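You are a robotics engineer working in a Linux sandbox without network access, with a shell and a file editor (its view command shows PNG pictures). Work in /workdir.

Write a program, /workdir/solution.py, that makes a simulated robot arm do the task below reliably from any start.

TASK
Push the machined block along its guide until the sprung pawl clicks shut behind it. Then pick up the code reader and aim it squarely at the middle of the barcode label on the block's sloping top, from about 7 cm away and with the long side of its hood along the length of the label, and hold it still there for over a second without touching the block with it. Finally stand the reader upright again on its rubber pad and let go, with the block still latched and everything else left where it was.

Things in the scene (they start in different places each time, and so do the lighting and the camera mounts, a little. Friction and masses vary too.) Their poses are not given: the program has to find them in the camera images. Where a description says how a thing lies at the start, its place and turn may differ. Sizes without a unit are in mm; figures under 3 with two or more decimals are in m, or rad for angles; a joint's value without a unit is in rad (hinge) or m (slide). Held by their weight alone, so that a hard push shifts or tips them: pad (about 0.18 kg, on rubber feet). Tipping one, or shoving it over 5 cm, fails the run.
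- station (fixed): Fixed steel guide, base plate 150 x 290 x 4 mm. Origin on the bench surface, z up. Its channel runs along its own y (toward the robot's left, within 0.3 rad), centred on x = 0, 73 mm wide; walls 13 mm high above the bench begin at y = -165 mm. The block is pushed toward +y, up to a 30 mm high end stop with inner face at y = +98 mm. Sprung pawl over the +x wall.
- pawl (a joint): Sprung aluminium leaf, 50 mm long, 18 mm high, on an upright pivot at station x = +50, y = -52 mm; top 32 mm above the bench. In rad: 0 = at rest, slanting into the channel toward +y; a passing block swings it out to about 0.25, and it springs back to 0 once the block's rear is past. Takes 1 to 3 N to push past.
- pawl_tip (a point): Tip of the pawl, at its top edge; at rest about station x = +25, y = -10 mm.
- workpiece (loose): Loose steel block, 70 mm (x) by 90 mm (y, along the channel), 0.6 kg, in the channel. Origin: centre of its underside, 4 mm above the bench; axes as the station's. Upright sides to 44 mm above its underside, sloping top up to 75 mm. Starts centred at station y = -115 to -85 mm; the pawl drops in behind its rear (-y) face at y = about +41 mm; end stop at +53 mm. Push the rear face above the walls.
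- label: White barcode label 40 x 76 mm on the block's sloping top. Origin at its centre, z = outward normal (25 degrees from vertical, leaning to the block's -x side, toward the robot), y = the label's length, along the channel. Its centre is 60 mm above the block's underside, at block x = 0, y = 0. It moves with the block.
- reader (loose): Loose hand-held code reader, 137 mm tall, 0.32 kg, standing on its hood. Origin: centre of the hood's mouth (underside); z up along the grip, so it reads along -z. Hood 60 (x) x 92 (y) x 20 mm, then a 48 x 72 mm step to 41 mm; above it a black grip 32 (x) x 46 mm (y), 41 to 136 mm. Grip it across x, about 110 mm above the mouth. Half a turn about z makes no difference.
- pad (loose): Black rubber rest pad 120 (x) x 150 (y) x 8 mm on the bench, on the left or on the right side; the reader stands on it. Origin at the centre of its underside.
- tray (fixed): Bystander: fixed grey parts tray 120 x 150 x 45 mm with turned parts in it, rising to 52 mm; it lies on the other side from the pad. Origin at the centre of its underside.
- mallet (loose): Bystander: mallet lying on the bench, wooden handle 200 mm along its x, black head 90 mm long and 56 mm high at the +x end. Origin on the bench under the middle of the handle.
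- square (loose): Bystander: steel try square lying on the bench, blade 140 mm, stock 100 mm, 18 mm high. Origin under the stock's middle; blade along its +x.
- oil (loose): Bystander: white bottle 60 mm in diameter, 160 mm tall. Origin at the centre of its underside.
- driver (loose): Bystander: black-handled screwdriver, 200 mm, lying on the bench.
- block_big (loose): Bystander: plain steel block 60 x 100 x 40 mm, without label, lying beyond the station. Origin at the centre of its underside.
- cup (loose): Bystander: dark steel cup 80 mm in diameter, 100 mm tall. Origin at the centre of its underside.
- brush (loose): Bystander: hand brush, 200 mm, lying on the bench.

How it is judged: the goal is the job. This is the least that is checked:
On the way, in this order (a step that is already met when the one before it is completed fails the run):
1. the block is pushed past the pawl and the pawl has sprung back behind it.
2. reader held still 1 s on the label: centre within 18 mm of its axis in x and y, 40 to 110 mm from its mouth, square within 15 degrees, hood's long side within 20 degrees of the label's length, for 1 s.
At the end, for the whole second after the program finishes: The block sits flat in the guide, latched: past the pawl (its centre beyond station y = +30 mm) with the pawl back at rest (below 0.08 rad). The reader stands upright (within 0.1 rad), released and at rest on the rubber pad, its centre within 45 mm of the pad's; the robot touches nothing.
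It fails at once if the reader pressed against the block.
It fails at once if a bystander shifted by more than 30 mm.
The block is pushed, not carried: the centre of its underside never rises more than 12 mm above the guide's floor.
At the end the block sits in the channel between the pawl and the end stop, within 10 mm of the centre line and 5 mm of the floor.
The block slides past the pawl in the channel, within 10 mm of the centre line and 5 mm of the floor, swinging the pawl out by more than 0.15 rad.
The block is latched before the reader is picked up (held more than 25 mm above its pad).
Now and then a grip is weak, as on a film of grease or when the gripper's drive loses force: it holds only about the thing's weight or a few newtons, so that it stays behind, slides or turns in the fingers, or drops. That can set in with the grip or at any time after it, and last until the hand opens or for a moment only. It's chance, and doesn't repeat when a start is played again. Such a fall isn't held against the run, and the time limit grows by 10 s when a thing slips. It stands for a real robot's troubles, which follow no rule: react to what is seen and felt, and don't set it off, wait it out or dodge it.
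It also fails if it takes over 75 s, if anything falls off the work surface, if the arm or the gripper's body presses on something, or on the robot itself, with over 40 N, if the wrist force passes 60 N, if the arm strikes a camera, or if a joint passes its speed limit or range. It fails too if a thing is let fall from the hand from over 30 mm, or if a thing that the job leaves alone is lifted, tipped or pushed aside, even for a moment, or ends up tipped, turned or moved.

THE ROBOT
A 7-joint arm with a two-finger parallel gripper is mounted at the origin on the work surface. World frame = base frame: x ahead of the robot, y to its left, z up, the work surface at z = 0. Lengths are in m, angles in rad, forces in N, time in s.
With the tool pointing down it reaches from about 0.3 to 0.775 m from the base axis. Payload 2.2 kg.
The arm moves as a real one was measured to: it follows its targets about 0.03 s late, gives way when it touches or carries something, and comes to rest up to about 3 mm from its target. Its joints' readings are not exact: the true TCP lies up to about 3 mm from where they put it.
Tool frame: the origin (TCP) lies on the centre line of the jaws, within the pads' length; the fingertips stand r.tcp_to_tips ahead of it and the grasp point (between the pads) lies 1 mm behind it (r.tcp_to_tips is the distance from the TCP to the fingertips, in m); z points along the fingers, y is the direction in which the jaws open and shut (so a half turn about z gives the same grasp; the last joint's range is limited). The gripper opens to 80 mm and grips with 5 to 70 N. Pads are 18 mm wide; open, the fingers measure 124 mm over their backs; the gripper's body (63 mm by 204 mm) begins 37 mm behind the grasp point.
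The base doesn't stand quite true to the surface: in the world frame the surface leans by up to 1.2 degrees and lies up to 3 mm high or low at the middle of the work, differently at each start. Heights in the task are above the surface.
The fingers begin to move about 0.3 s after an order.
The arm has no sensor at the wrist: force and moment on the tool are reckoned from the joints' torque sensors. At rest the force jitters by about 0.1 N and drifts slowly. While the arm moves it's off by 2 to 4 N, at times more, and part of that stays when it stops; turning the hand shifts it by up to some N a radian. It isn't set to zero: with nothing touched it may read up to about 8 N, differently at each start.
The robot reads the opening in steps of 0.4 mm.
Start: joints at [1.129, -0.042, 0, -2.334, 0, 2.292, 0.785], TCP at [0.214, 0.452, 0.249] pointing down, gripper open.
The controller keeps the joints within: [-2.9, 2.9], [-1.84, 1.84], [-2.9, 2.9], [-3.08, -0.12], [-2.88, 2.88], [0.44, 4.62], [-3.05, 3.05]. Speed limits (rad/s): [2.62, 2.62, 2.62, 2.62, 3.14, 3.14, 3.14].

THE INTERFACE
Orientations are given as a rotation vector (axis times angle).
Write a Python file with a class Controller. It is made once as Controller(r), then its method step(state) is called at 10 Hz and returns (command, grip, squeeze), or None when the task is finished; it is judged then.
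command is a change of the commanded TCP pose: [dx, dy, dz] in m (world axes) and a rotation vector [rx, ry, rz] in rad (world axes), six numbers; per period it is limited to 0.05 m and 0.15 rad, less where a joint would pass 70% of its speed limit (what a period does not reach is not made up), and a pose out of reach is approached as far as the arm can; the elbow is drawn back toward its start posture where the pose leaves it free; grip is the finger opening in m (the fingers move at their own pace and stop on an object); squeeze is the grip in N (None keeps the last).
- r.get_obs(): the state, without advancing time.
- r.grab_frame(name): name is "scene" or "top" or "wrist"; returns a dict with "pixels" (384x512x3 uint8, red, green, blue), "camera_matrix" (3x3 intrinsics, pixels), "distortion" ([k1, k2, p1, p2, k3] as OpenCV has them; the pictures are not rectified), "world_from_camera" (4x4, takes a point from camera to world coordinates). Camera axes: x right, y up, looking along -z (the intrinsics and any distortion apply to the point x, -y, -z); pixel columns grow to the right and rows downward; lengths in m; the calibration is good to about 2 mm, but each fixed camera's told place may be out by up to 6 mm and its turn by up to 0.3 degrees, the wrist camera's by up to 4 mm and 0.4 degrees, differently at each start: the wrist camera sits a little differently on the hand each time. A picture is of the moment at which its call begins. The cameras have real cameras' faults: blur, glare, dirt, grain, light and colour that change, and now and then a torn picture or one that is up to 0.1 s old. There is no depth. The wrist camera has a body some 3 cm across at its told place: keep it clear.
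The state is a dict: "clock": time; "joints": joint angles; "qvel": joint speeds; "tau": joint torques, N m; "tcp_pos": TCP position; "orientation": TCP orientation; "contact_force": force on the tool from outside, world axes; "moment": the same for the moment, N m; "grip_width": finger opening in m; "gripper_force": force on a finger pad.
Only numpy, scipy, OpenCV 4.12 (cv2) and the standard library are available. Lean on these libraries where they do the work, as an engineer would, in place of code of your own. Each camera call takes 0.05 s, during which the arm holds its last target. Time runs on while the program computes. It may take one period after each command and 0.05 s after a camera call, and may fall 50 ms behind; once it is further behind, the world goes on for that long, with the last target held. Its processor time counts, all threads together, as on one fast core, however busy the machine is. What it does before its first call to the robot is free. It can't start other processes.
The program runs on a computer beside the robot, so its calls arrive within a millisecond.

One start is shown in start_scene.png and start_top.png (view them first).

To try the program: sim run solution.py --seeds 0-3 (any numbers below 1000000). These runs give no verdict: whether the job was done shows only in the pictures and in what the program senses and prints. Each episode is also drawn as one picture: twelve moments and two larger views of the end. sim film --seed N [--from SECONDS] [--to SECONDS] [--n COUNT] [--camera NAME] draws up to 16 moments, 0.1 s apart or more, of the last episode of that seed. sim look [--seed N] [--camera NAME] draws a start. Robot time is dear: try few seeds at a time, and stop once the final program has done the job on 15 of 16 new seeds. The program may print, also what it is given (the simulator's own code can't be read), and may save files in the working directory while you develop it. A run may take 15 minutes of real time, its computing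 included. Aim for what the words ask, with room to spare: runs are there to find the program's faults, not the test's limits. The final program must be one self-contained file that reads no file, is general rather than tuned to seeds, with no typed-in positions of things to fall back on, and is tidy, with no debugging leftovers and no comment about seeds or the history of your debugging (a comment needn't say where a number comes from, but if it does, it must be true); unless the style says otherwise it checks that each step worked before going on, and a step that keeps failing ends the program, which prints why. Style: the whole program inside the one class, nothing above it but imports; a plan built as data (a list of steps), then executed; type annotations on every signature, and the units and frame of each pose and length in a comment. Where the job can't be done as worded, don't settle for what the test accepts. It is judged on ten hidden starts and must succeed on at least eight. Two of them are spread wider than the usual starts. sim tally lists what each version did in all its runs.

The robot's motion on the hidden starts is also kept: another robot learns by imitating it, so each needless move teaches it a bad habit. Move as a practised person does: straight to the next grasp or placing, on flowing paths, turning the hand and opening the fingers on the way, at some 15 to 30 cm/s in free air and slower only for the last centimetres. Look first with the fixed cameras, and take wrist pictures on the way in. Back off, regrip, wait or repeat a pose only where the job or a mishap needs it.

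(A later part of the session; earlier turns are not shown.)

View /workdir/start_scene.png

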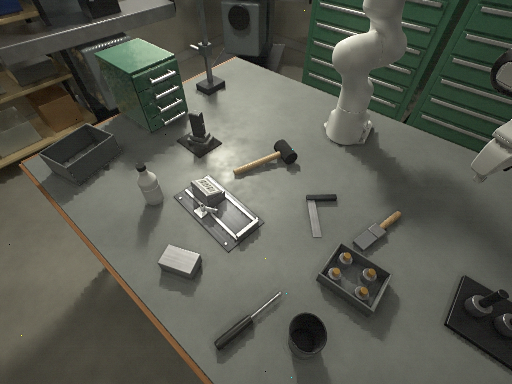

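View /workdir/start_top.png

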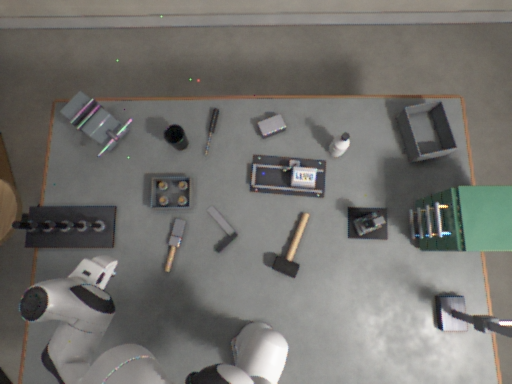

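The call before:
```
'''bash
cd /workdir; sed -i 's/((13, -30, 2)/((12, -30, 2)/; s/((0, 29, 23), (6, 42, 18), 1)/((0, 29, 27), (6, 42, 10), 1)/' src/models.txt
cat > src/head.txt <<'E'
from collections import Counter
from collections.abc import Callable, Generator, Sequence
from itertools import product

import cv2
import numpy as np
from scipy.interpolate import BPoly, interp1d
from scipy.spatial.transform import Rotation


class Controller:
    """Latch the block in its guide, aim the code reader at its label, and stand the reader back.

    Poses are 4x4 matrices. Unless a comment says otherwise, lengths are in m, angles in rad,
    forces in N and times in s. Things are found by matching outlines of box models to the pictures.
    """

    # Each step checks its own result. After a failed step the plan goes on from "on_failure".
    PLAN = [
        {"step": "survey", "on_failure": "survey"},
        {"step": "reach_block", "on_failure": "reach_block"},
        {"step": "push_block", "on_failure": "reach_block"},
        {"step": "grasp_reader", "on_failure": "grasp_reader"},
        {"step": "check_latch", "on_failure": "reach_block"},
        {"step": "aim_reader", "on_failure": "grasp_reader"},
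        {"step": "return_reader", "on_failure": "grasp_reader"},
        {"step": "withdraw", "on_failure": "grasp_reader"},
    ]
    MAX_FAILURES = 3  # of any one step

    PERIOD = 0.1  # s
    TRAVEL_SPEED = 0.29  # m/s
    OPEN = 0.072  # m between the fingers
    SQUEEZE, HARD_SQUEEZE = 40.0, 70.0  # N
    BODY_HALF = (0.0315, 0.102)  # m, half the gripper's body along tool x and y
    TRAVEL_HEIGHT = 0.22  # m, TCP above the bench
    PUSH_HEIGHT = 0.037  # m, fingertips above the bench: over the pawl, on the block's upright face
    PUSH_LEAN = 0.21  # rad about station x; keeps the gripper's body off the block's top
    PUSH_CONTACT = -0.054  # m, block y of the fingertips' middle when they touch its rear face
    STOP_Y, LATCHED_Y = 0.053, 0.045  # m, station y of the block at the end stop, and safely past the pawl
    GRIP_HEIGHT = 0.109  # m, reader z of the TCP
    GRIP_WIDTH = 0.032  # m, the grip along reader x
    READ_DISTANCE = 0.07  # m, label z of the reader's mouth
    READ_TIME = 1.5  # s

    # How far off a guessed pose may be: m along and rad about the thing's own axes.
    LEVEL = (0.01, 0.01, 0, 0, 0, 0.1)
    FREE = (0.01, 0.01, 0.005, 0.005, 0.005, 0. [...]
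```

```text
data/s0.pkl 0 0.68 -0.108 [-0.001 -0.002 -0.45 ] [ 0.748 -0.264] [ 0.032 -0.377] 0.0
data/s1.pkl 0 0.6 -0.1 [-0.002 -0.01   0.249] [ 0.724 -0.328] [ 0.111 -0.307] 0.0
data/s11.pkl 0 0.59 -0.089 [ 0.003 -0.011 -0.27 ] [ 0.724 -0.352] [ 0.061 -0.261] 0.2
data/s12.pkl 0 0.58 -0.106 [0.009 0.006 0.121] [0.748 0.264] [0.095 0.121] 0.0
data/s17.pkl 0 0.57 -0.101 [ 0.005  0.005 -0.345] [ 0.66  -0.304] [ 0.056 -0.264] 0.4
data/s2.pkl 0 0.6 -0.089 [ 0.01   0.006 -0.174] [ 0.508 -0.224] [-0.012 -0.137] 0.0
data/s20.pkl 0 0.56 -0.093 [-0.013  0.001  0.001] [ 0.7   -0.328] [ 0.217 -0.191] 0.0
data/s21.pkl 0 0.59 -0.085 [ 0.008  0.007 -0.084] [ 0.724 -0.336] [ 0.162 -0.276] 0.0
data/s23.pkl 0 0.63 -0.088 [ 0.006  0.003 -0.496] [ 0.644 -0.088] [-0.02  -0.029] 0.0
data/s28.pkl 0 0.63 -0.105 [-0.002  0.008 -0.33 ] [ 0.716 -0.32 ] [ 0.191 -0.263] 0.0
data/s3.pkl 0 0.61 -0.099 [ 0.004  0.006 -0.476] [ 0.692 -0.288] [ 0.202 -0.373] 0.0
data/s30.pkl 0 0.6 -0.096 [-0.014 -0.004 -0.253] [ 0.692 -0.272] [-0.018 -0.408] 0.0
data/s35.pkl 0 0.6 -0.112 [-0.002  0.006  0.22 ] [ 0.692 -0.352] [ 0.064 -0.292] 0.0
data/s39.pkl 0 0.61 -0.089 [ 0.002 -0.012  0.395] [ 0.668 -0.088] [ 0.121 -0.009] -0.8
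data/s7.pkl 0 0.58 -0.09 [ 0.01  -0.01   0.328] [ 0.7   -0.304] [ 0.103 -0.388] 0.0
seed 1: ran (20.1 s, 0.3 s of it while the program computed)
  peaks : {'wrist_N': 14.52, 'joint_speed': 0.42}
  printed:
    Done: block latched, label read, reader back on its pad.
    data/r_1799215043.4105.pkl t=18.8
seed 2: ran (21.32 s, 0.32 s of it while the program computed)
  peaks : {'wrist_N': 16.55, 'joint_speed': 0.39}
  printed:
    Done: block latched, label read, reader back on its pad.
    data/r_1799215046.8305.pkl t=20.0
2 run
0.00  [213.5 451.2 248.6] e[0. 0. 0.] F[-0.2 -2.1 -0.5] w80.6 g0
0.05       FIT station 0.76 [530.6 -56.9   0.    0.    0.  265. ]
0.05       FIT station 0.69 [539.2 -66.9   0.    0.    0.  275.4]
0.05       FIT station 0.76 [530.5 -56.7   0.    0.    0.  264.9]
0.05       FIT station 0.52 [533.  -45.1   0.    0.    0.  276.5]
0.05       FIT pad 0.86 [ 403.6 -379.8    0.     0.     0.    23.4]
0.05       FIT pad 0.84 [ 412.8 -388.4    0.     0.     0.    32.6]
0.05       FIT pad 0.54 [ 582.6 -145.7    0.     0.     0.   268.3]
0.05       FIT pad 0.58 [ 593.4 -152.1    0.     0.     0.   293.2]
0.05       FIT pad 0.59 [ 403.   398.7    0.     0.     0.  -108.8]
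0.05       FIT pad 0.57 [ 410.6  378.3    0.     0.     0.  -121.6]
0.05       FIT pad 0.60 [ 402.2  399.1    0.     0.     0.  -101.6]
0.05       FIT pad 0.55 [ 378.3  382.3    0.     0.     0.  -122.4]
0.05       FIT label 0.85 [ 562.5 -157.7   64.    59.  -433.7  265.9]
0.05       FIT reader 0.61 [ 405.9 -393.6    8.     0.     0.   276.4]
0.50 _reach_ [214.2 450.7 248.4] e[ 0.7 -2.1 -0.1] F[-0.5 -1.6  0. ] w80.6 g0
0.60 _reach_ [217.3 446.1 247.3] e[ 1.6 -5.   0.4] F[-0.5 -0.9 -1. ] w80.6 g0
0.70 _reach_ [224.  434.9 246.4] e[ 1.6 -6.3  0.2] F[-0.7 -0.7 -1.4] w80.6 g0
0.80 _reach_ [233.3 418.2 245.5] e[ 1.8 -7.  -0.4] F[-0.8 -0.2 -0.8] w74.3 g0
0.90 _reach_ [244.9 397.  243.9] e[ 2.5 -8.3 -0.7] F[-0.4  0.7  0.2] w64.8 g0
1.00 _reach_ [258.6 372.1 241.7] e[ 2.2 -8.2 -0.6] F[-0.6 -0.5  0.5] w54.9 g0
1.10 _reach_ [272.5 346.2 239.6] e[ 1.6 -7.1 -0.7] F[ 0.6 -1.4 -1. ] w45.0 g0
1.20 _reach_ [285.5 321.5 237.5] e[ 2.1 -7.2 -0.8] F[-0.1 -0.2  0.2] w34.8 g0
1.30 _reach_ [298.6 297.  235.3] e[ 2.4 -7.4 -0.7] F[-0.2 -0.1  0.7] w24.9 g0
1.40 _reach_ [312.1 272.  233.1] e[ 2.3 -7.2 -0.7] F[ 0.4 -1.4  0.1] w15.0 g0
1.50 _reach_ [325.5 247.  231. ] e[ 2.4 -7.  -0.7] F[ 0.4 -0.8 -0.4] w4.7 g0
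1.60 _reach_ [338.7 222.2 228.9] e[ 2.6 -7.  -0.8] F[ 0.8 -0.4 -1.1] w0.4 g0
1.70 _reach_ [352.  197.4 226.8] e[ 2.7 -7.  -0.8] F[ 0.6 -0.5 -0.7] w0.4 g0
1.80 _reach_ [365.  172.4 225. ] e[ 3.1 -6.8 -1.1] F[ 0.1  0.3 -1.1] w0.4 g0
1.90 _reach_ [377.2 147.  223.3] e[ 4.4 -6.1 -1.6] F[ 1.5 -1.  -0.6] w0.4 g0
2.00 _reach_ [390.1 121.8 221.1] e[ 4.9 -5.7 -1.5] F[0.9 0.  0.4] w0.4 g0
2.10 _reach_ [403.8  97.4 218.7] e[ 4.6 -6.1 -1.3] F[ 1.   0.3 -1.3] w0.4 g0
2.20 _reach_ [417.6  72.8 216.4] e[ 4.3 -6.3 -1.1] F[ 1.5 -0.3 -1.6] w0.4 g0
2.30 _reach_ [430.6  47.9 214. ] e[ 4.7 -6.2 -0.8] F[ 0.6  1.1 -1.1] w0.4 g0
2.40 _reach_ [443.8  23.  212. ] e[ 4.9 -6.1 -1. ] F[ 1.4  1.2 -1. ] w0.4 g0
2.50 _reach_ [457.1  -1.8 210. ] e[ 5.  -6.1 -1.1] F[ 0.4  0.8 -1.5] w0.4 g0
2.60 _reach_ [470.4 -26.5 207.7] e[ 5.1 -6.2 -1. ] F[ 1.2  1.1 -1.9] w0.4 g0
2.70 _reach_ [483.8 -51.2 205.5] e[ 5.2 -6.3 -0.9] F[ 1.   1.4 -1. ] w0.4 g0
2.80 _reach_ [497.2 -76.2 203.4] e[ 5.2 -6.  -1. ] F[ 1.4  1.8 -1.5] w0.4 g0
2.90 _reach_ [ 510.5 -101.2  201.4] e[ 5.3 -5.8 -1.1] F[ 0.4  1.3 -1.2] w0.4 g0
3.00 _reach_ [ 523.9 -125.7  199.2] e[ 5.4 -6.1 -1.1] F[ 1.2  0.7 -1. ] w0.4 g0
3.10 _reach_ [ 537.2 -150.2  196.4] e[ 5.4 -6.2 -1.9] F[ 0.7  1.5 -0.7] w0.4 g0
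3.10       FIT station 0.89 [533.7 -62.4  -2.   -0.2   2.6 268.2]
3.10       FIT label 0.91 [ 562.5 -162.3   62.1   58.3 -431.1  263.9]
3.25 _reach_ [ 549.5 -173.3  190.2] e[ 6.  -8.7 -3.6] F[ 1.5  3.4 -1.1] w0.4 g0
3.35 _reach_ [ 562.  -195.3  181.3] e[ 5.4 -9.5 -7.7] F[1.4 2.  1. ] w0.4 g0
3.35       FIT station 0.87 [534.2 -64.   -2.1  -0.8   7.  271.6]
3.35       FIT label 0.91 [ 562.9 -162.9   61.7   58.5 -426.6  267.4]
3.50 _reach_ [ 570.9 -219.   160. ] e[ 4.8 -1.8 -4.5] F[ 2.   1.2 -1.5] w0.4 g0
3.60 _reach_ [ 577.5 -225.5  143.1] e[  2.4  -3.4 -10. ] F[3.2 1.1 1. ] w0.4 g0
3.60       FIT station 0.85 [534.4 -65.7  -2.2  -1.9  11.  275.1]
3.60       FIT label 0.42 [ 571.7 -196.8   62.1   58.1 -422.6  271. ]
3.75 _reach_ [ 579.4 -230.9  115. ] e[ 1.3  0.5 -6.6] F[ 1.9  0.7 -0.7] w0.4 g0
3.85 _reach_ [ 579.8 -229.3   95.2] e[ 0.9 -1.1 -7.8] F[2.2 1.  0.2] w0.4 g0
3.95 _reach_ [ 579.  -228.7   72.8] e[ 1.6 -1.1 -2.6] F[ 2.   0.7 -0.8] w0.4 g0
4.05 _reach_ [ 579.2 -228.    57.5] e[ 1.1 -0.4 -0.4] F[ 1.2  0.8 -1.8] w0.4 g0
4.15 _reach_ [ 579.6 -226.2   49.5] e[ 0.   0.1 -1.5] F[ 1.9  0.7 -1.2] w0.4 g0
4.25 _reach_ [ 579.5 -223.5   44.7] e[-0.8  0.7 -0.6] F[ 1.6 -0.  -1.3] w0.4 g0
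4.35 _reach_ [ 579.3 -220.8   41.9] e[-1.1 -0.3  0.8] F[ 0.6  1.1 -1.4] w0.4 g0
4.45 _push_b [ 579.1 -218.7   41.3] e[-1.6  0.4  1.4] F[ 1.1 -0.3 -2.2] w0.4 g0
4.55 _push_b [ 577.5 -213.8   42.2] e[-2.3  3.9  0.4] F[ 2.4 -3.5 -3.8] w0.4 g3
4.65 _push_b [ 574.7 -204.4   42.3] e[-2.7  5.8  0.4] F[ 1.8 -3.5 -0.4] w0.4 g1
4.75 _push_b [ 571.7 -190.8   42.4] e[-2.8  3.5  0.2] F[ 2.7 -0.9 -0.9] w0.4 g1
4.85 _push_b [ 568.5 -179.5   42.4] e[-2.8  3.6  0.2] F[ 3.4 -3.   0.4] w0.4 g1
4.95 _push_b [ 565.2 -169.2   42.5] e[-2.7  4.7  0.2] F[ 2.9 -3.9 -0.9] w0.4 g1
5.05 _push_b [ 562.  -157.9   42.5] e[-2.7  4.7  0.1] F[ 2.4 -2.3 -0.2] w0.4 g1
5.15 _push_b [ 558.9 -145.8   42.6] e[-2.7  4.   0.1] F[ 2.8 -1.5  0.7] w0.4 g1
5.25 _push_b [ 555.7 -134.3   42.6] e[-2.7  3.8  0.1] F[ 2.2 -1.3 -0.1] w0.4 g1
5.35 _push_b [ 552.4 -123.3   42.7] e[-2.5  4.2  0. ] F[ 2.1 -2.7  0.1] w0.4 g1
5.45 _push_b [ 549.1 -112.1   42.7] e[-2.4  4.3  0. ] F[ 1.3 -3.6  0.5] w0.4 g1
5.55 _push_b [ 545.8 -100.6   42.7] e[-2.3  4.2 -0. ] F[ 2.  -2.4 -0.1] w0.4 g1
5.65 _push_b [542.6 -89.3  42.8] e[-2.2  3.9 -0.1] F[ 0.5 -2.4 -0.4] w0.4 g1
5.75 _push_b [539.8 -79.5  42.8] e[-1.5  2.1 -0.1] F[ 1.3 -2.1  0.9] w0.4 g1
5.85 _push_b [538.1 -73.6  42.7] e[-1.   0.4  0. ] F[ 1.7 -1.8 -0.1] w0.4 g1
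5.95 _push_b [538.1 -71.6  42.7] e[-1.6  0.3 -0. ] F[ 1.6 -1.4 -0.2] w0.4 g1
6.05 _push_b [537.8 -70.8  42.7] e[-1.8  1.4 -0. ] F[ 2. -2. -0.] w0.4 g1
6.15 _push_b [537.2 -69.2  42.8] e[-1.7  1.8 -0. ] F[ 1.6 -1.9 -0.1] w0.4 g1
6.25 _push_b [536.6 -66.8  42.8] e[-1.7  1.3 -0.1] F[ 1.2 -1.4 -0. ] w0.4 g1
6.35 _push_b [536.1 -64.6  42.8] e[-1.7  1.  -0.1] F[ 0.8 -1.6 -0.7] w0.4 g1
6.45 _push_b [535.7 -64.1  42.9] e[-1.9  2.4 -0.1] F[ 1.8 -3.3 -0.7] w0.4 g2
6.55 _push_b [535.7 -63.8  42.9] e[-2.3  4.1 -0.1] F[ 2.8 -5.6 -0.6] w0.4 g3
6.65 _push_b [535.6 -63.6  42.9] e[-2.8  5.8 -0.2] F[ 3.6 -7.8 -0.9] w0.4 g4
6.75 _grasp_ [535.6 -63.7  43.4] e[-2.6  5.2  2.2] F[ 3.9 -6.8 -4.3] w0.4 g4
6.85 _grasp_ [535.7 -63.5  47.4] e[-2.2  3.3  6.9] F[ 3.  -2.8 -6.3] w0.4 g2
6.95 _grasp_ [536.3 -63.   60.1] e[-1.8 -0.1  8.5] F[ 2.2  1.3 -2.7] w0.4 g0
7.05 _grasp_ [538.3 -64.4  82. ] e[-2.6 -2.8  6.7] F[ 3.4  0.4 -3. ] w0.4 g0
7.15 _grasp_ [539.1 -70.2 107. ] e[-2.3 -3.5  7.2] F[ 2.2  1.2 -2.2] w0.4 g0
7.25 _grasp_ [538.2 -80.9 133.3] e[-2.8 -4.7  6.8] F[ 1.3  1.5 -2.2] w6.7 g0
7.35 _grasp_ [534.8 -96.9 158.4] e[-4.  -5.9  4.1] F[ 2.7  0.6 -1. ] w16.2 g0
7.45 _grasp_ [ 528.1 -118.2  177.8] e[-4.6 -6.3  1.9] F[ 1.6  2.1 -1.1] w26.1 g0
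7.55 _grasp_ [ 519.  -143.   190.5] e[-5.  -5.8  1. ] F[ 2.4  1.1 -0.9] w35.9 g0
7.65 _grasp_ [ 508.1 -168.8  198. ] e[-4.9 -5.6  0.7] F[ 3.1  0.3 -0.8] w46.2 g0
7.75 _grasp_ [ 496.1 -194.3  202.4] e[-4.3 -6.   0.3] F[3.1 0.7 0.2] w56.1 g0
7.85 _grasp_ [ 484.4 -220.4  205.8] e[-4.3 -6.   0.6] F[ 2.3  1.8 -0.8] w66.0 g0
7.95 _grasp_ [ 472.8 -246.4  209.2] e[-4.2 -5.9  0.9] F[ 3.4  0.4 -0.1] w71.1 g0
8.05 _grasp_ [ 461.  -272.3  212.9] e[-3.9 -6.1  0.8] F[ 1.5  1.8 -0.4] w71.9 g0
8.15 _grasp_ [ 448.7 -297.8  216.3] e[-3.2 -6.6  0.9] F[ 2.4  2.8 -0.1] w71.9 g0
8.25 _grasp_ [ 436.3 -323.3  219.2] e[-2.4 -7.3 -1.2] F[ 1.1  2.5 -0.4] w71.9 g0
8.35 _grasp_ [ 424.1 -348.4  218.3] e[-1.4 -7.4 -4.4] F[1.1 1.1 0.6] w71.9 g0
8.35       FIT pad 0.95 [ 408.8 -389.3   -2.8    4.9   -0.5   31.3]
8.35       FIT reader 0.70 [ 409.5 -397.7    5.1    4.8   -1.1  257.9]
8.50 _grasp_ [ 415.7 -369.3  207.6] e[-0.6 -7.8 -5.4] F[2.5 3.5 1.3] w71.9 g0
8.50       FIT pad 0.93 [ 408.8 -388.4   -2.     5.5   -0.2   27.6]
8.50       FIT reader 0.75 [ 408.8 -396.7    5.9    5.4   -0.9  269.9]
8.65 _grasp_ [ 411.4 -384.6  192. ] e[-1.2 -5.8 -7. ] F[2.3 2.1 1.4] w71.9 g0
8.75 _grasp_ [ 406.5 -394.5  173.1] e[ 2.  -1.6 -8.9] F[1.3 1.  1.4] w71.9 g0
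8.75       FIT pad 0.94 [ 408.7 -387.8   -1.8    3.6    0.8   28.8]
8.75       FIT reader 0.71 [ 408.8 -396.3    6.2    3.7    0.6  336.1]
8.90 _grasp_ [ 407.5 -396.8  149.3] e[ 0.9  0.  -2.9] F[1.  0.7 1.2] w71.9 g0
9.00 _grasp_ [ 409.8 -394.5  138.6] e[-1.2 -2.4 -5.9] F[2.2 1.9 0.8] w71.9 g0
9.10 _grasp_ [ 408.5 -395.7  125.1] e[ 0.2 -1.3 -2.3] F[ 2.   0.3 -0.6] w71.9 g0
9.20 _grasp_ [ 407.7 -396.9  116.2] e[ 1.  -0.2  0.7] F[ 1.9  0.5 -0.1] w71.9 g0
9.30 _grasp_ [ 408.6 -396.3  114.5] e[ 0.2 -0.9  0.5] F[1.6 1.7 0.5] w71.9 g0
9.40 _grasp_ [ 409.5 -396.3  114.8] e[-0.7 -0.9  0.1] F[1.5 1.4 0.2] w71.9 g0
9.50 _grasp_ [ 409.3 -396.5  114.8] e[-0.5 -0.7  0.1] F[1.7 1.2 0.2] w71.9 g0
9.60 _grasp_ [ 409.1 -396.6  114.6] e[-0.3 -0.6  0.3] F[1.8 1.4 0.3] w71.9 g0
9.70 _grasp_ [ 409.2 -396.5  114.5] e[-0.4 -0.7  0.4] F[1.7 1.5 0.5] w66.0 g0
9.80 _grasp_ [ 409.3 -396.5  114.5] e[-0.5 -0.8  0.5] F[1.4 1.4 0.6] w56.1 g0
9.90 _grasp_ [ 409.3 -396.5  114.4] e[-0.5 -0.7  0.5] F[1.4 1.4 0.5] w46.2 g0
10.00 _grasp_ [ 409.2 -396.6  114.4] e[-0.4 -0.6  0.5] F[1.4 1.4 0.2] w36.3 g0
10.10 _grasp_ [ 409.6 -396.5  114.6] e[-0.8 -0.8  0.3] F[ 1.6  1.1 -0.9] w31.6 g40
10.10       FIT held 0.59 [  -1.4    0.3 -108.6    2.     2.3   -0. ]
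10.20       FIT station 0.79 [530.5 -56.8  -2.1  -0.8   7.  274.9]
10.20       FIT station 0.78 [538.6 -67.4  -2.1  -0.8   7.  263.7]
10.20       FIT label 0.83 [ 521.9  -10.8   61.9   58.  -426.7  265.1]
10.35 _aim_re [ 409.6 -396.6  114.8] e[-0.8 -0.6  3. ] F[ 1.5  1.  -2.7] w31.6 g40
10.45 _aim_re [ 409.7 -397.1  119.1] e[-0.9 -0.1  7.6] F[ 2.3  1.6 -4.2] w31.6 g40
10.55 _aim_re [ 409.9 -397.3  132.9] e[-1.1  0.1  8.7] F[ 1.8  1.4 -5.6] w31.6 g40
10.65 _aim_re [ 410.1 -397.1  154.1] e[-1.3  0.   8.3] F[ 2.   1.2 -4.6] w31.6 g40
10.65       FIT held 0.60 [  -1.5    0.5 -109.4    9.1    2.4    0.3]
10.80 _aim_re [ 409.9 -394.5  178.1] e[-0.6  2.8  9.5] F[ 2.1 -0.4 -5.8] w31.6 g40
10.90 _aim_re [ 412.4 -386.2  198.3] e[-1.8  7.8  9.5] F[ 2.5 -1.2 -4.9] w31.6 g40
11.00 _aim_re [ 415.1 -366.2  221. ] e[-2.   9.6  1.3] F[ 2.5 -1.1 -2.1] w31.6 g40
11.00       FIT held 0.63 [  -1.6    1.  -110.8   36.9    0.7    0.6]
11.15 _aim_re [ 416.  -337.5  229.5] e[-0.3  9.3  1.1] F[ 1.5 -2.9 -3.9] w31.6 g40
11.25 _aim_re [ 420.3 -311.2  229.9] e[-1.6 12.1  3.5] F[ 1.5 -1.9 -4.7] w31.6 g40
11.35 _aim_re [ 424.5 -276.2  233.5] e[-2.7  6.2 -0.3] F[ 2.8  1.6 -2.9] w31.6 g40
11.35       FIT held 0.08 [  -0.9    3.  -105.1   40.1    0.7    0.4]
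11.50 _aim_re [ 423.9 -250.   232.7] e[ 1.   8.9 -0.2] F[ 0.8 -3.2 -1.9] w31.6 g40
11.60 _aim_re [ 428.7 -225.6  230.4] e[-0.7 13.4  1.4] F[ 0.6 -2.1 -3.5] w31.6 g40
11.70 _aim_re [ 433.5 -189.   230.1] e[-2.2  5.5  0.9] F[ 1.   1.8 -2.9] w31.6 g40
11.70       FIT held 0.51 [  -1.8    0.7 -111.    41.5   -0.3    1.2]
11.85 _aim_re [ 432.9 -163.5  230.1] e[1.5 9.  0.3] F[-0.7 -4.5 -1.5] w31.6 g40
11.95 _aim_re [ 437.7 -138.9  229.3] e[-0.1 13.2  0.4] F[ 0.8 -3.  -2.1] w31.6 g40
11.95       FIT held 0.59 [  -2.     1.5 -111.4   68.2   -2.6    2.1]
12.10 _aim_re [ 440.3 -104.2  227.9] e[0.1 5.  1.3] F[ 0.  -1.3 -2.1] w31.6 g40
12.20 _aim_re [442.2 -85.4 228. ] e[0.5 8.4 0.7] F[-0.2 -1.2 -2. ] w31.6 g40
12.30 _aim_re [444.7 -61.  227.1] e[-0.   2.1  1.2] F[ 0.4  1.6 -0.5] w31.6 g40
12.40 _aim_re [445.9 -45.1 226.4] e[0.2 0.2 1.6] F[-0.   0.7 -2. ] w31.6 g40
12.40       FIT held 0.55 [  -2.2    1.3 -111.4   60.3   -3.5    2.5]
12.55 _aim_re [446.4 -39.  226.2] e[1.  3.9 1.6] F[-0.4 -1.7 -0.7] w31.6 g40
12.65 _aim_re [447.5 -31.7 226.6] e[0.7 2.4 1.2] F[-0.6  1.  -0.6] w31.6 g40
12.75 _aim_re [448.5 -25.1 227. ] e[ 0.1 -2.2  0.8] F[-0.9  1.7 -1. ] w31.6 g40
12.85 _aim_re [448.1 -25.7 226.8] e[ 0.5 -1.6  1. ] F[-0.2  1.5 -1.3] w31.6 g40
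12.85       FIT held 0.62 [  -2.6    0.9 -110.    46.9   -2.4    2.9]
13.00 _aim_re [448.  -27.8 226.9] e[0.6 0.5 0.9] F[ 0.   0.5 -1.5] w31.6 g40
13.00       FIT held 0.64 [  -3.1    1.6 -108.2   51.6    0.8    2.7]
13.15 _aim_re [448.1 -26.4 227. ] e[ 0.5 -0.9  0.8] F[-0.2  0.9 -1.6] w31.6 g40
13.15       FIT held 0.68 [  -3.5    1.6 -106.1   45.9    4.8    2.5]
13.30 _aim_re [448.  -27.1 227. ] e[ 0.6 -0.2  0.9] F[-0.2  1.2 -1.3] w31.6 g40
13.30       FIT held 0.66 [  -3.8    1.7 -104.9   50.3    7.7    2. ]
13.45 _aim_re [448.  -26.8 227.1] e[ 0.6 -0.4  0.8] F[ 0.2  1.  -1.2] w31.6 g40
13.45       FIT held 0.67 [  -3.9    1.8 -104.4   54.1    8.9    1.7]
13.60 _aim_re [448.  -26.9 227. ] e[ 0.6 -0.4  0.8] F[ 0.2  1.2 -1.1] w31.6 g40
13.60       FIT held 0.68 [  -4.     1.7 -103.7   52.6    9.8    1. ]
13.75 _aim_re [448.  -26.9 227.1] e[ 0.6 -0.4  0.7] F[ 0.2  1.2 -1.3] w31.6 g40
13.75       FIT held 0.68 [  -4.3    1.9 -102.6   57.9   11.7    0.3]
13.90 _aim_re [448.  -26.9 227.1] e[ 0.6 -0.4  0.7] F[ 0.2  1.5 -1.5] w31.6 g40
13.90       FIT held 0.67 [  -4.5    2.2 -101.    65.1   13.9    0.1]
14.05 _aim_re [447.9 -26.9 227.1] e[ 0.7 -0.4  0.7] F[ 0.3  1.5 -1.6] w31.6 g40
14.05       FIT held 0.65 [ -4.8   2.6 -99.3  72.1  16.2  -0.2]
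14.20 _aim_re [447.9 -26.9 227.1] e[ 0.7 -0.4  0.7] F[ 0.3  1.5 -1.6] w31.6 g40
14.20       FIT held 0.63 [ -4.9   2.8 -99.1  77.2  17.1  -0.3]
14.35 _aim_re [447.9 -26.9 227.1] e[ 0.7 -0.4  0.7] F[ 0.2  1.3 -1.5] w31.6 g40
14.35       FIT held 0.63 [ -4.9   2.8 -99.   80.6  17.6  -0.5]
14.50 _aim_re [447.9 -26.9 227.1] e[ 0.7 -0.4  0.7] F[ 0.1  1.5 -1.7] w31.6 g40
14.50       FIT held 0.63 [ -4.9   2.8 -99.   77.3  17.8  -0.4]
14.65 _return [447.8 -28.  227.1] e[ 0.5 -2.   0.8] F[ 0.1  2.  -1.3] w31.6 g40
14.75 _return [447.4 -33.9 227.1] e[ 0.  -4.4  0.9] F[ 0.6  2.5 -1.8] w31.6 g40
14.75       FIT held 0.66 [  -4.4    2.1 -102.2   73.4   14.1    0.5]
14.90 _return [445.7 -46.4 226.6] e[ 0.1 -5.7  2.8] F[-0.3  4.3 -2.4] w31.6 g40
15.00 _return [443.9 -62.4 227.3] e[-0.2 -8.9  3.2] F[ 0.8  1.9 -2.4] w31.6 g40
15.10 _return [441.  -87.5 229.1] e[-0.  -8.6  2.4] F[-0.3  0.2 -0.7] w31.6 g40
15.20 _return [ 436.9 -115.5  231.1] e[ 1.1 -8.4  1.3] F[ 0.9  1.8 -2.7] w31.6 g40
15.20       FIT held 0.66 [  -3.7    3.3 -101.4   94.1    9.5    0.9]
15.35 _return [ 434.8 -140.8  232.2] e[  0.1 -10.6   0.6] F[ 1.7  4.3 -1.6] w31.6 g40
15.45 _return [ 431.5 -165.3  231. ] e[  0.2 -13.6   2.3] F[ 1.5  3.1 -2.6] w31.6 g40
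15.55 _return [ 427.1 -199.3  231.9] e[ 1.6 -7.3  1.9] F[ 0.1  1.  -2.8] w31.6 g40
15.55       FIT held 0.64 [  -3.8    1.9 -103.7   75.9    8.2    0.5]
15.70 _return [ 426.  -223.1  233.6] e[ -0.3 -11.2   1.6] F[ 0.7  4.8 -2.4] w31.6 g40
15.80 _return [ 422.9 -246.9  234.1] e[ -0.  -15.1   2.1] F[ 1.6  4.3 -3.1] w31.6 g40
15.90 _return [ 418.2 -282.5  235.5] e[ 1.7 -7.2  1.1] F[ 0.6  0.9 -3.7] w31.6 g40
15.90       FIT held 0.65 [  -4.1    1.4 -103.3   70.4    9.3    0. ]
16.05 _return [ 417.4 -306.5  233.7] e[ -0.4 -10.8  -0.3] F[ 1.4  5.1 -1.5] w31.6 g40
16.15 _return [ 414.6 -329.   228. ] e[ -0.4 -14.6  -3.2] F[ 2.3  3.8 -2.5] w31.6 g40
16.25 _return [ 409.6 -359.9  215. ] e[ 2.5 -4.1 -4.9] F[ 0.7 -0.3 -1.4] w31.6 g40
16.25       FIT held 0.73 [  -4.     2.7 -104.    87.3    9.7    0.4]
16.40 _return [ 410.  -373.3  194.8] e[ 0.7 -3.3 -4.8] F[ 1.6  1.5 -1.2] w31.6 g40
16.50 _return [ 410.4 -376.6  177.2] e[-0.4 -5.1 -8.7] F[ 2.3  2.5 -0.7] w31.6 g40
16.60 _return [ 408.  -381.9  152.4] e[ 2.  -0.3 -2.4] F[ 0.8  1.  -3. ] w31.6 g40
16.60       FIT held 0.77 [  -3.9    2.8 -103.7   83.     8.2    0.7]
16.75 _return [ 409.9 -381.6  136.6] e[ 0.2 -0.7 -1.5] F[ 0.9  1.1 -1. ] w31.6 g40
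16.85 _return [ 410.3 -379.9  129.6] e[-0.3 -2.5 -5.7] F[ 1.7  2.6 -0.5] w31.6 g40
16.95 _return [ 409. -381.  117.] e[ 1.1 -1.5 -0.6] F[ 2.3 -2.8 23.9] w31.6 g40
17.05 _return [ 410.3 -384.   116.1] e[-0.2  1.3 -3.5] F[0.3 0.7 8.7] w31.6 g40
17.15 _return [ 410.3 -383.9  116. ] e[-0.2  1.2 -4.9] F[-0.  -0.3  9.9] w31.6 g40
17.25 _return [ 410.3 -383.9  115.9] e[-0.2  1.3 -6.3] F[ 0.  -0.4 11.3] w31.6 g40
17.35 _return [ 410.4 -384.2  115.7] e[-0.3  1.5 -7.6] F[-0.  -0.5 13.5] w31.6 g40
17.45 _withdr [ 410.4 -384.4  115.6] e[-0.3  1.8 -7.5] F[-0.3 -0.1 14.7] w31.6 g40
17.55 _withdr [ 410.5 -384.4  115.6] e[-0.4  1.8 -7.5] F[-0.2 -0.6 14.2] w31.6 g40
17.65 _withdr [ 410.5 -384.5  115.6] e[-0.4  1.9 -7.5] F[-0.1 -0.6 13.9] w31.6 g40
17.75 _withdr [ 410.2 -381.9  110.7] e[-0.1 -0.7 -2.6] F[1.7 2.4 0. ] w37.9 g0
17.85 _withdr [ 411.2 -381.8  109.1] e[-1.1 -0.8 -1. ] F[2.  2.5 1.2] w47.4 g0
17.95 _withdr [ 410.9 -382.   108.9] e[-0.8 -0.6 -0.8] F[1.7 3.1 3. ] w57.3 g0
18.05 _withdr [ 410.9 -382.2  109.3] e[-0.9 -0.2  1.5] F[1.4 2.5 0.3] w67.5 g0
18.15 _withdr [ 411.3 -382.5  113.5] e[-1.5  0.7  5.5] F[ 2.   1.3 -1.3] w71.5 g0
18.25 _withdr [ 411.7 -382.1  126.3] e[-2.4  1.3  6.3] F[ 2.7  0.9 -1.6] w71.9 g0
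18.35 _withdr [ 411.3 -380.7  144.5] e[-2.4  1.1  4.3] F[ 1.8  1.4 -0.3] w71.9 g0
18.45 _withdr [ 410.2 -379.1  160.8] e[-1.7  0.4  0.7] F[ 0.5  1.  -0.2] w71.9 g0
18.55 _withdr [ 409.5 -378.1  170.3] e[-1.3  0.   0.4] F[ 1.5  1.2 -0.7] w71.9 g0
18.65 _withdr [ 409.2 -377.6  175. ] e[-1.2 -0.1  1.1] F[ 2.2  1.1 -1. ] w71.9 g0
18.75 _withdr [ 409.1 -377.3  177.7] e[-1.1 -0.3  0.2] F[ 2.5  0.6 -1.1] w71.9 g0
18.75       FIT reader 0.66 [ 409.  -388.4   12.1    2.5   -3.5  278.7]
```

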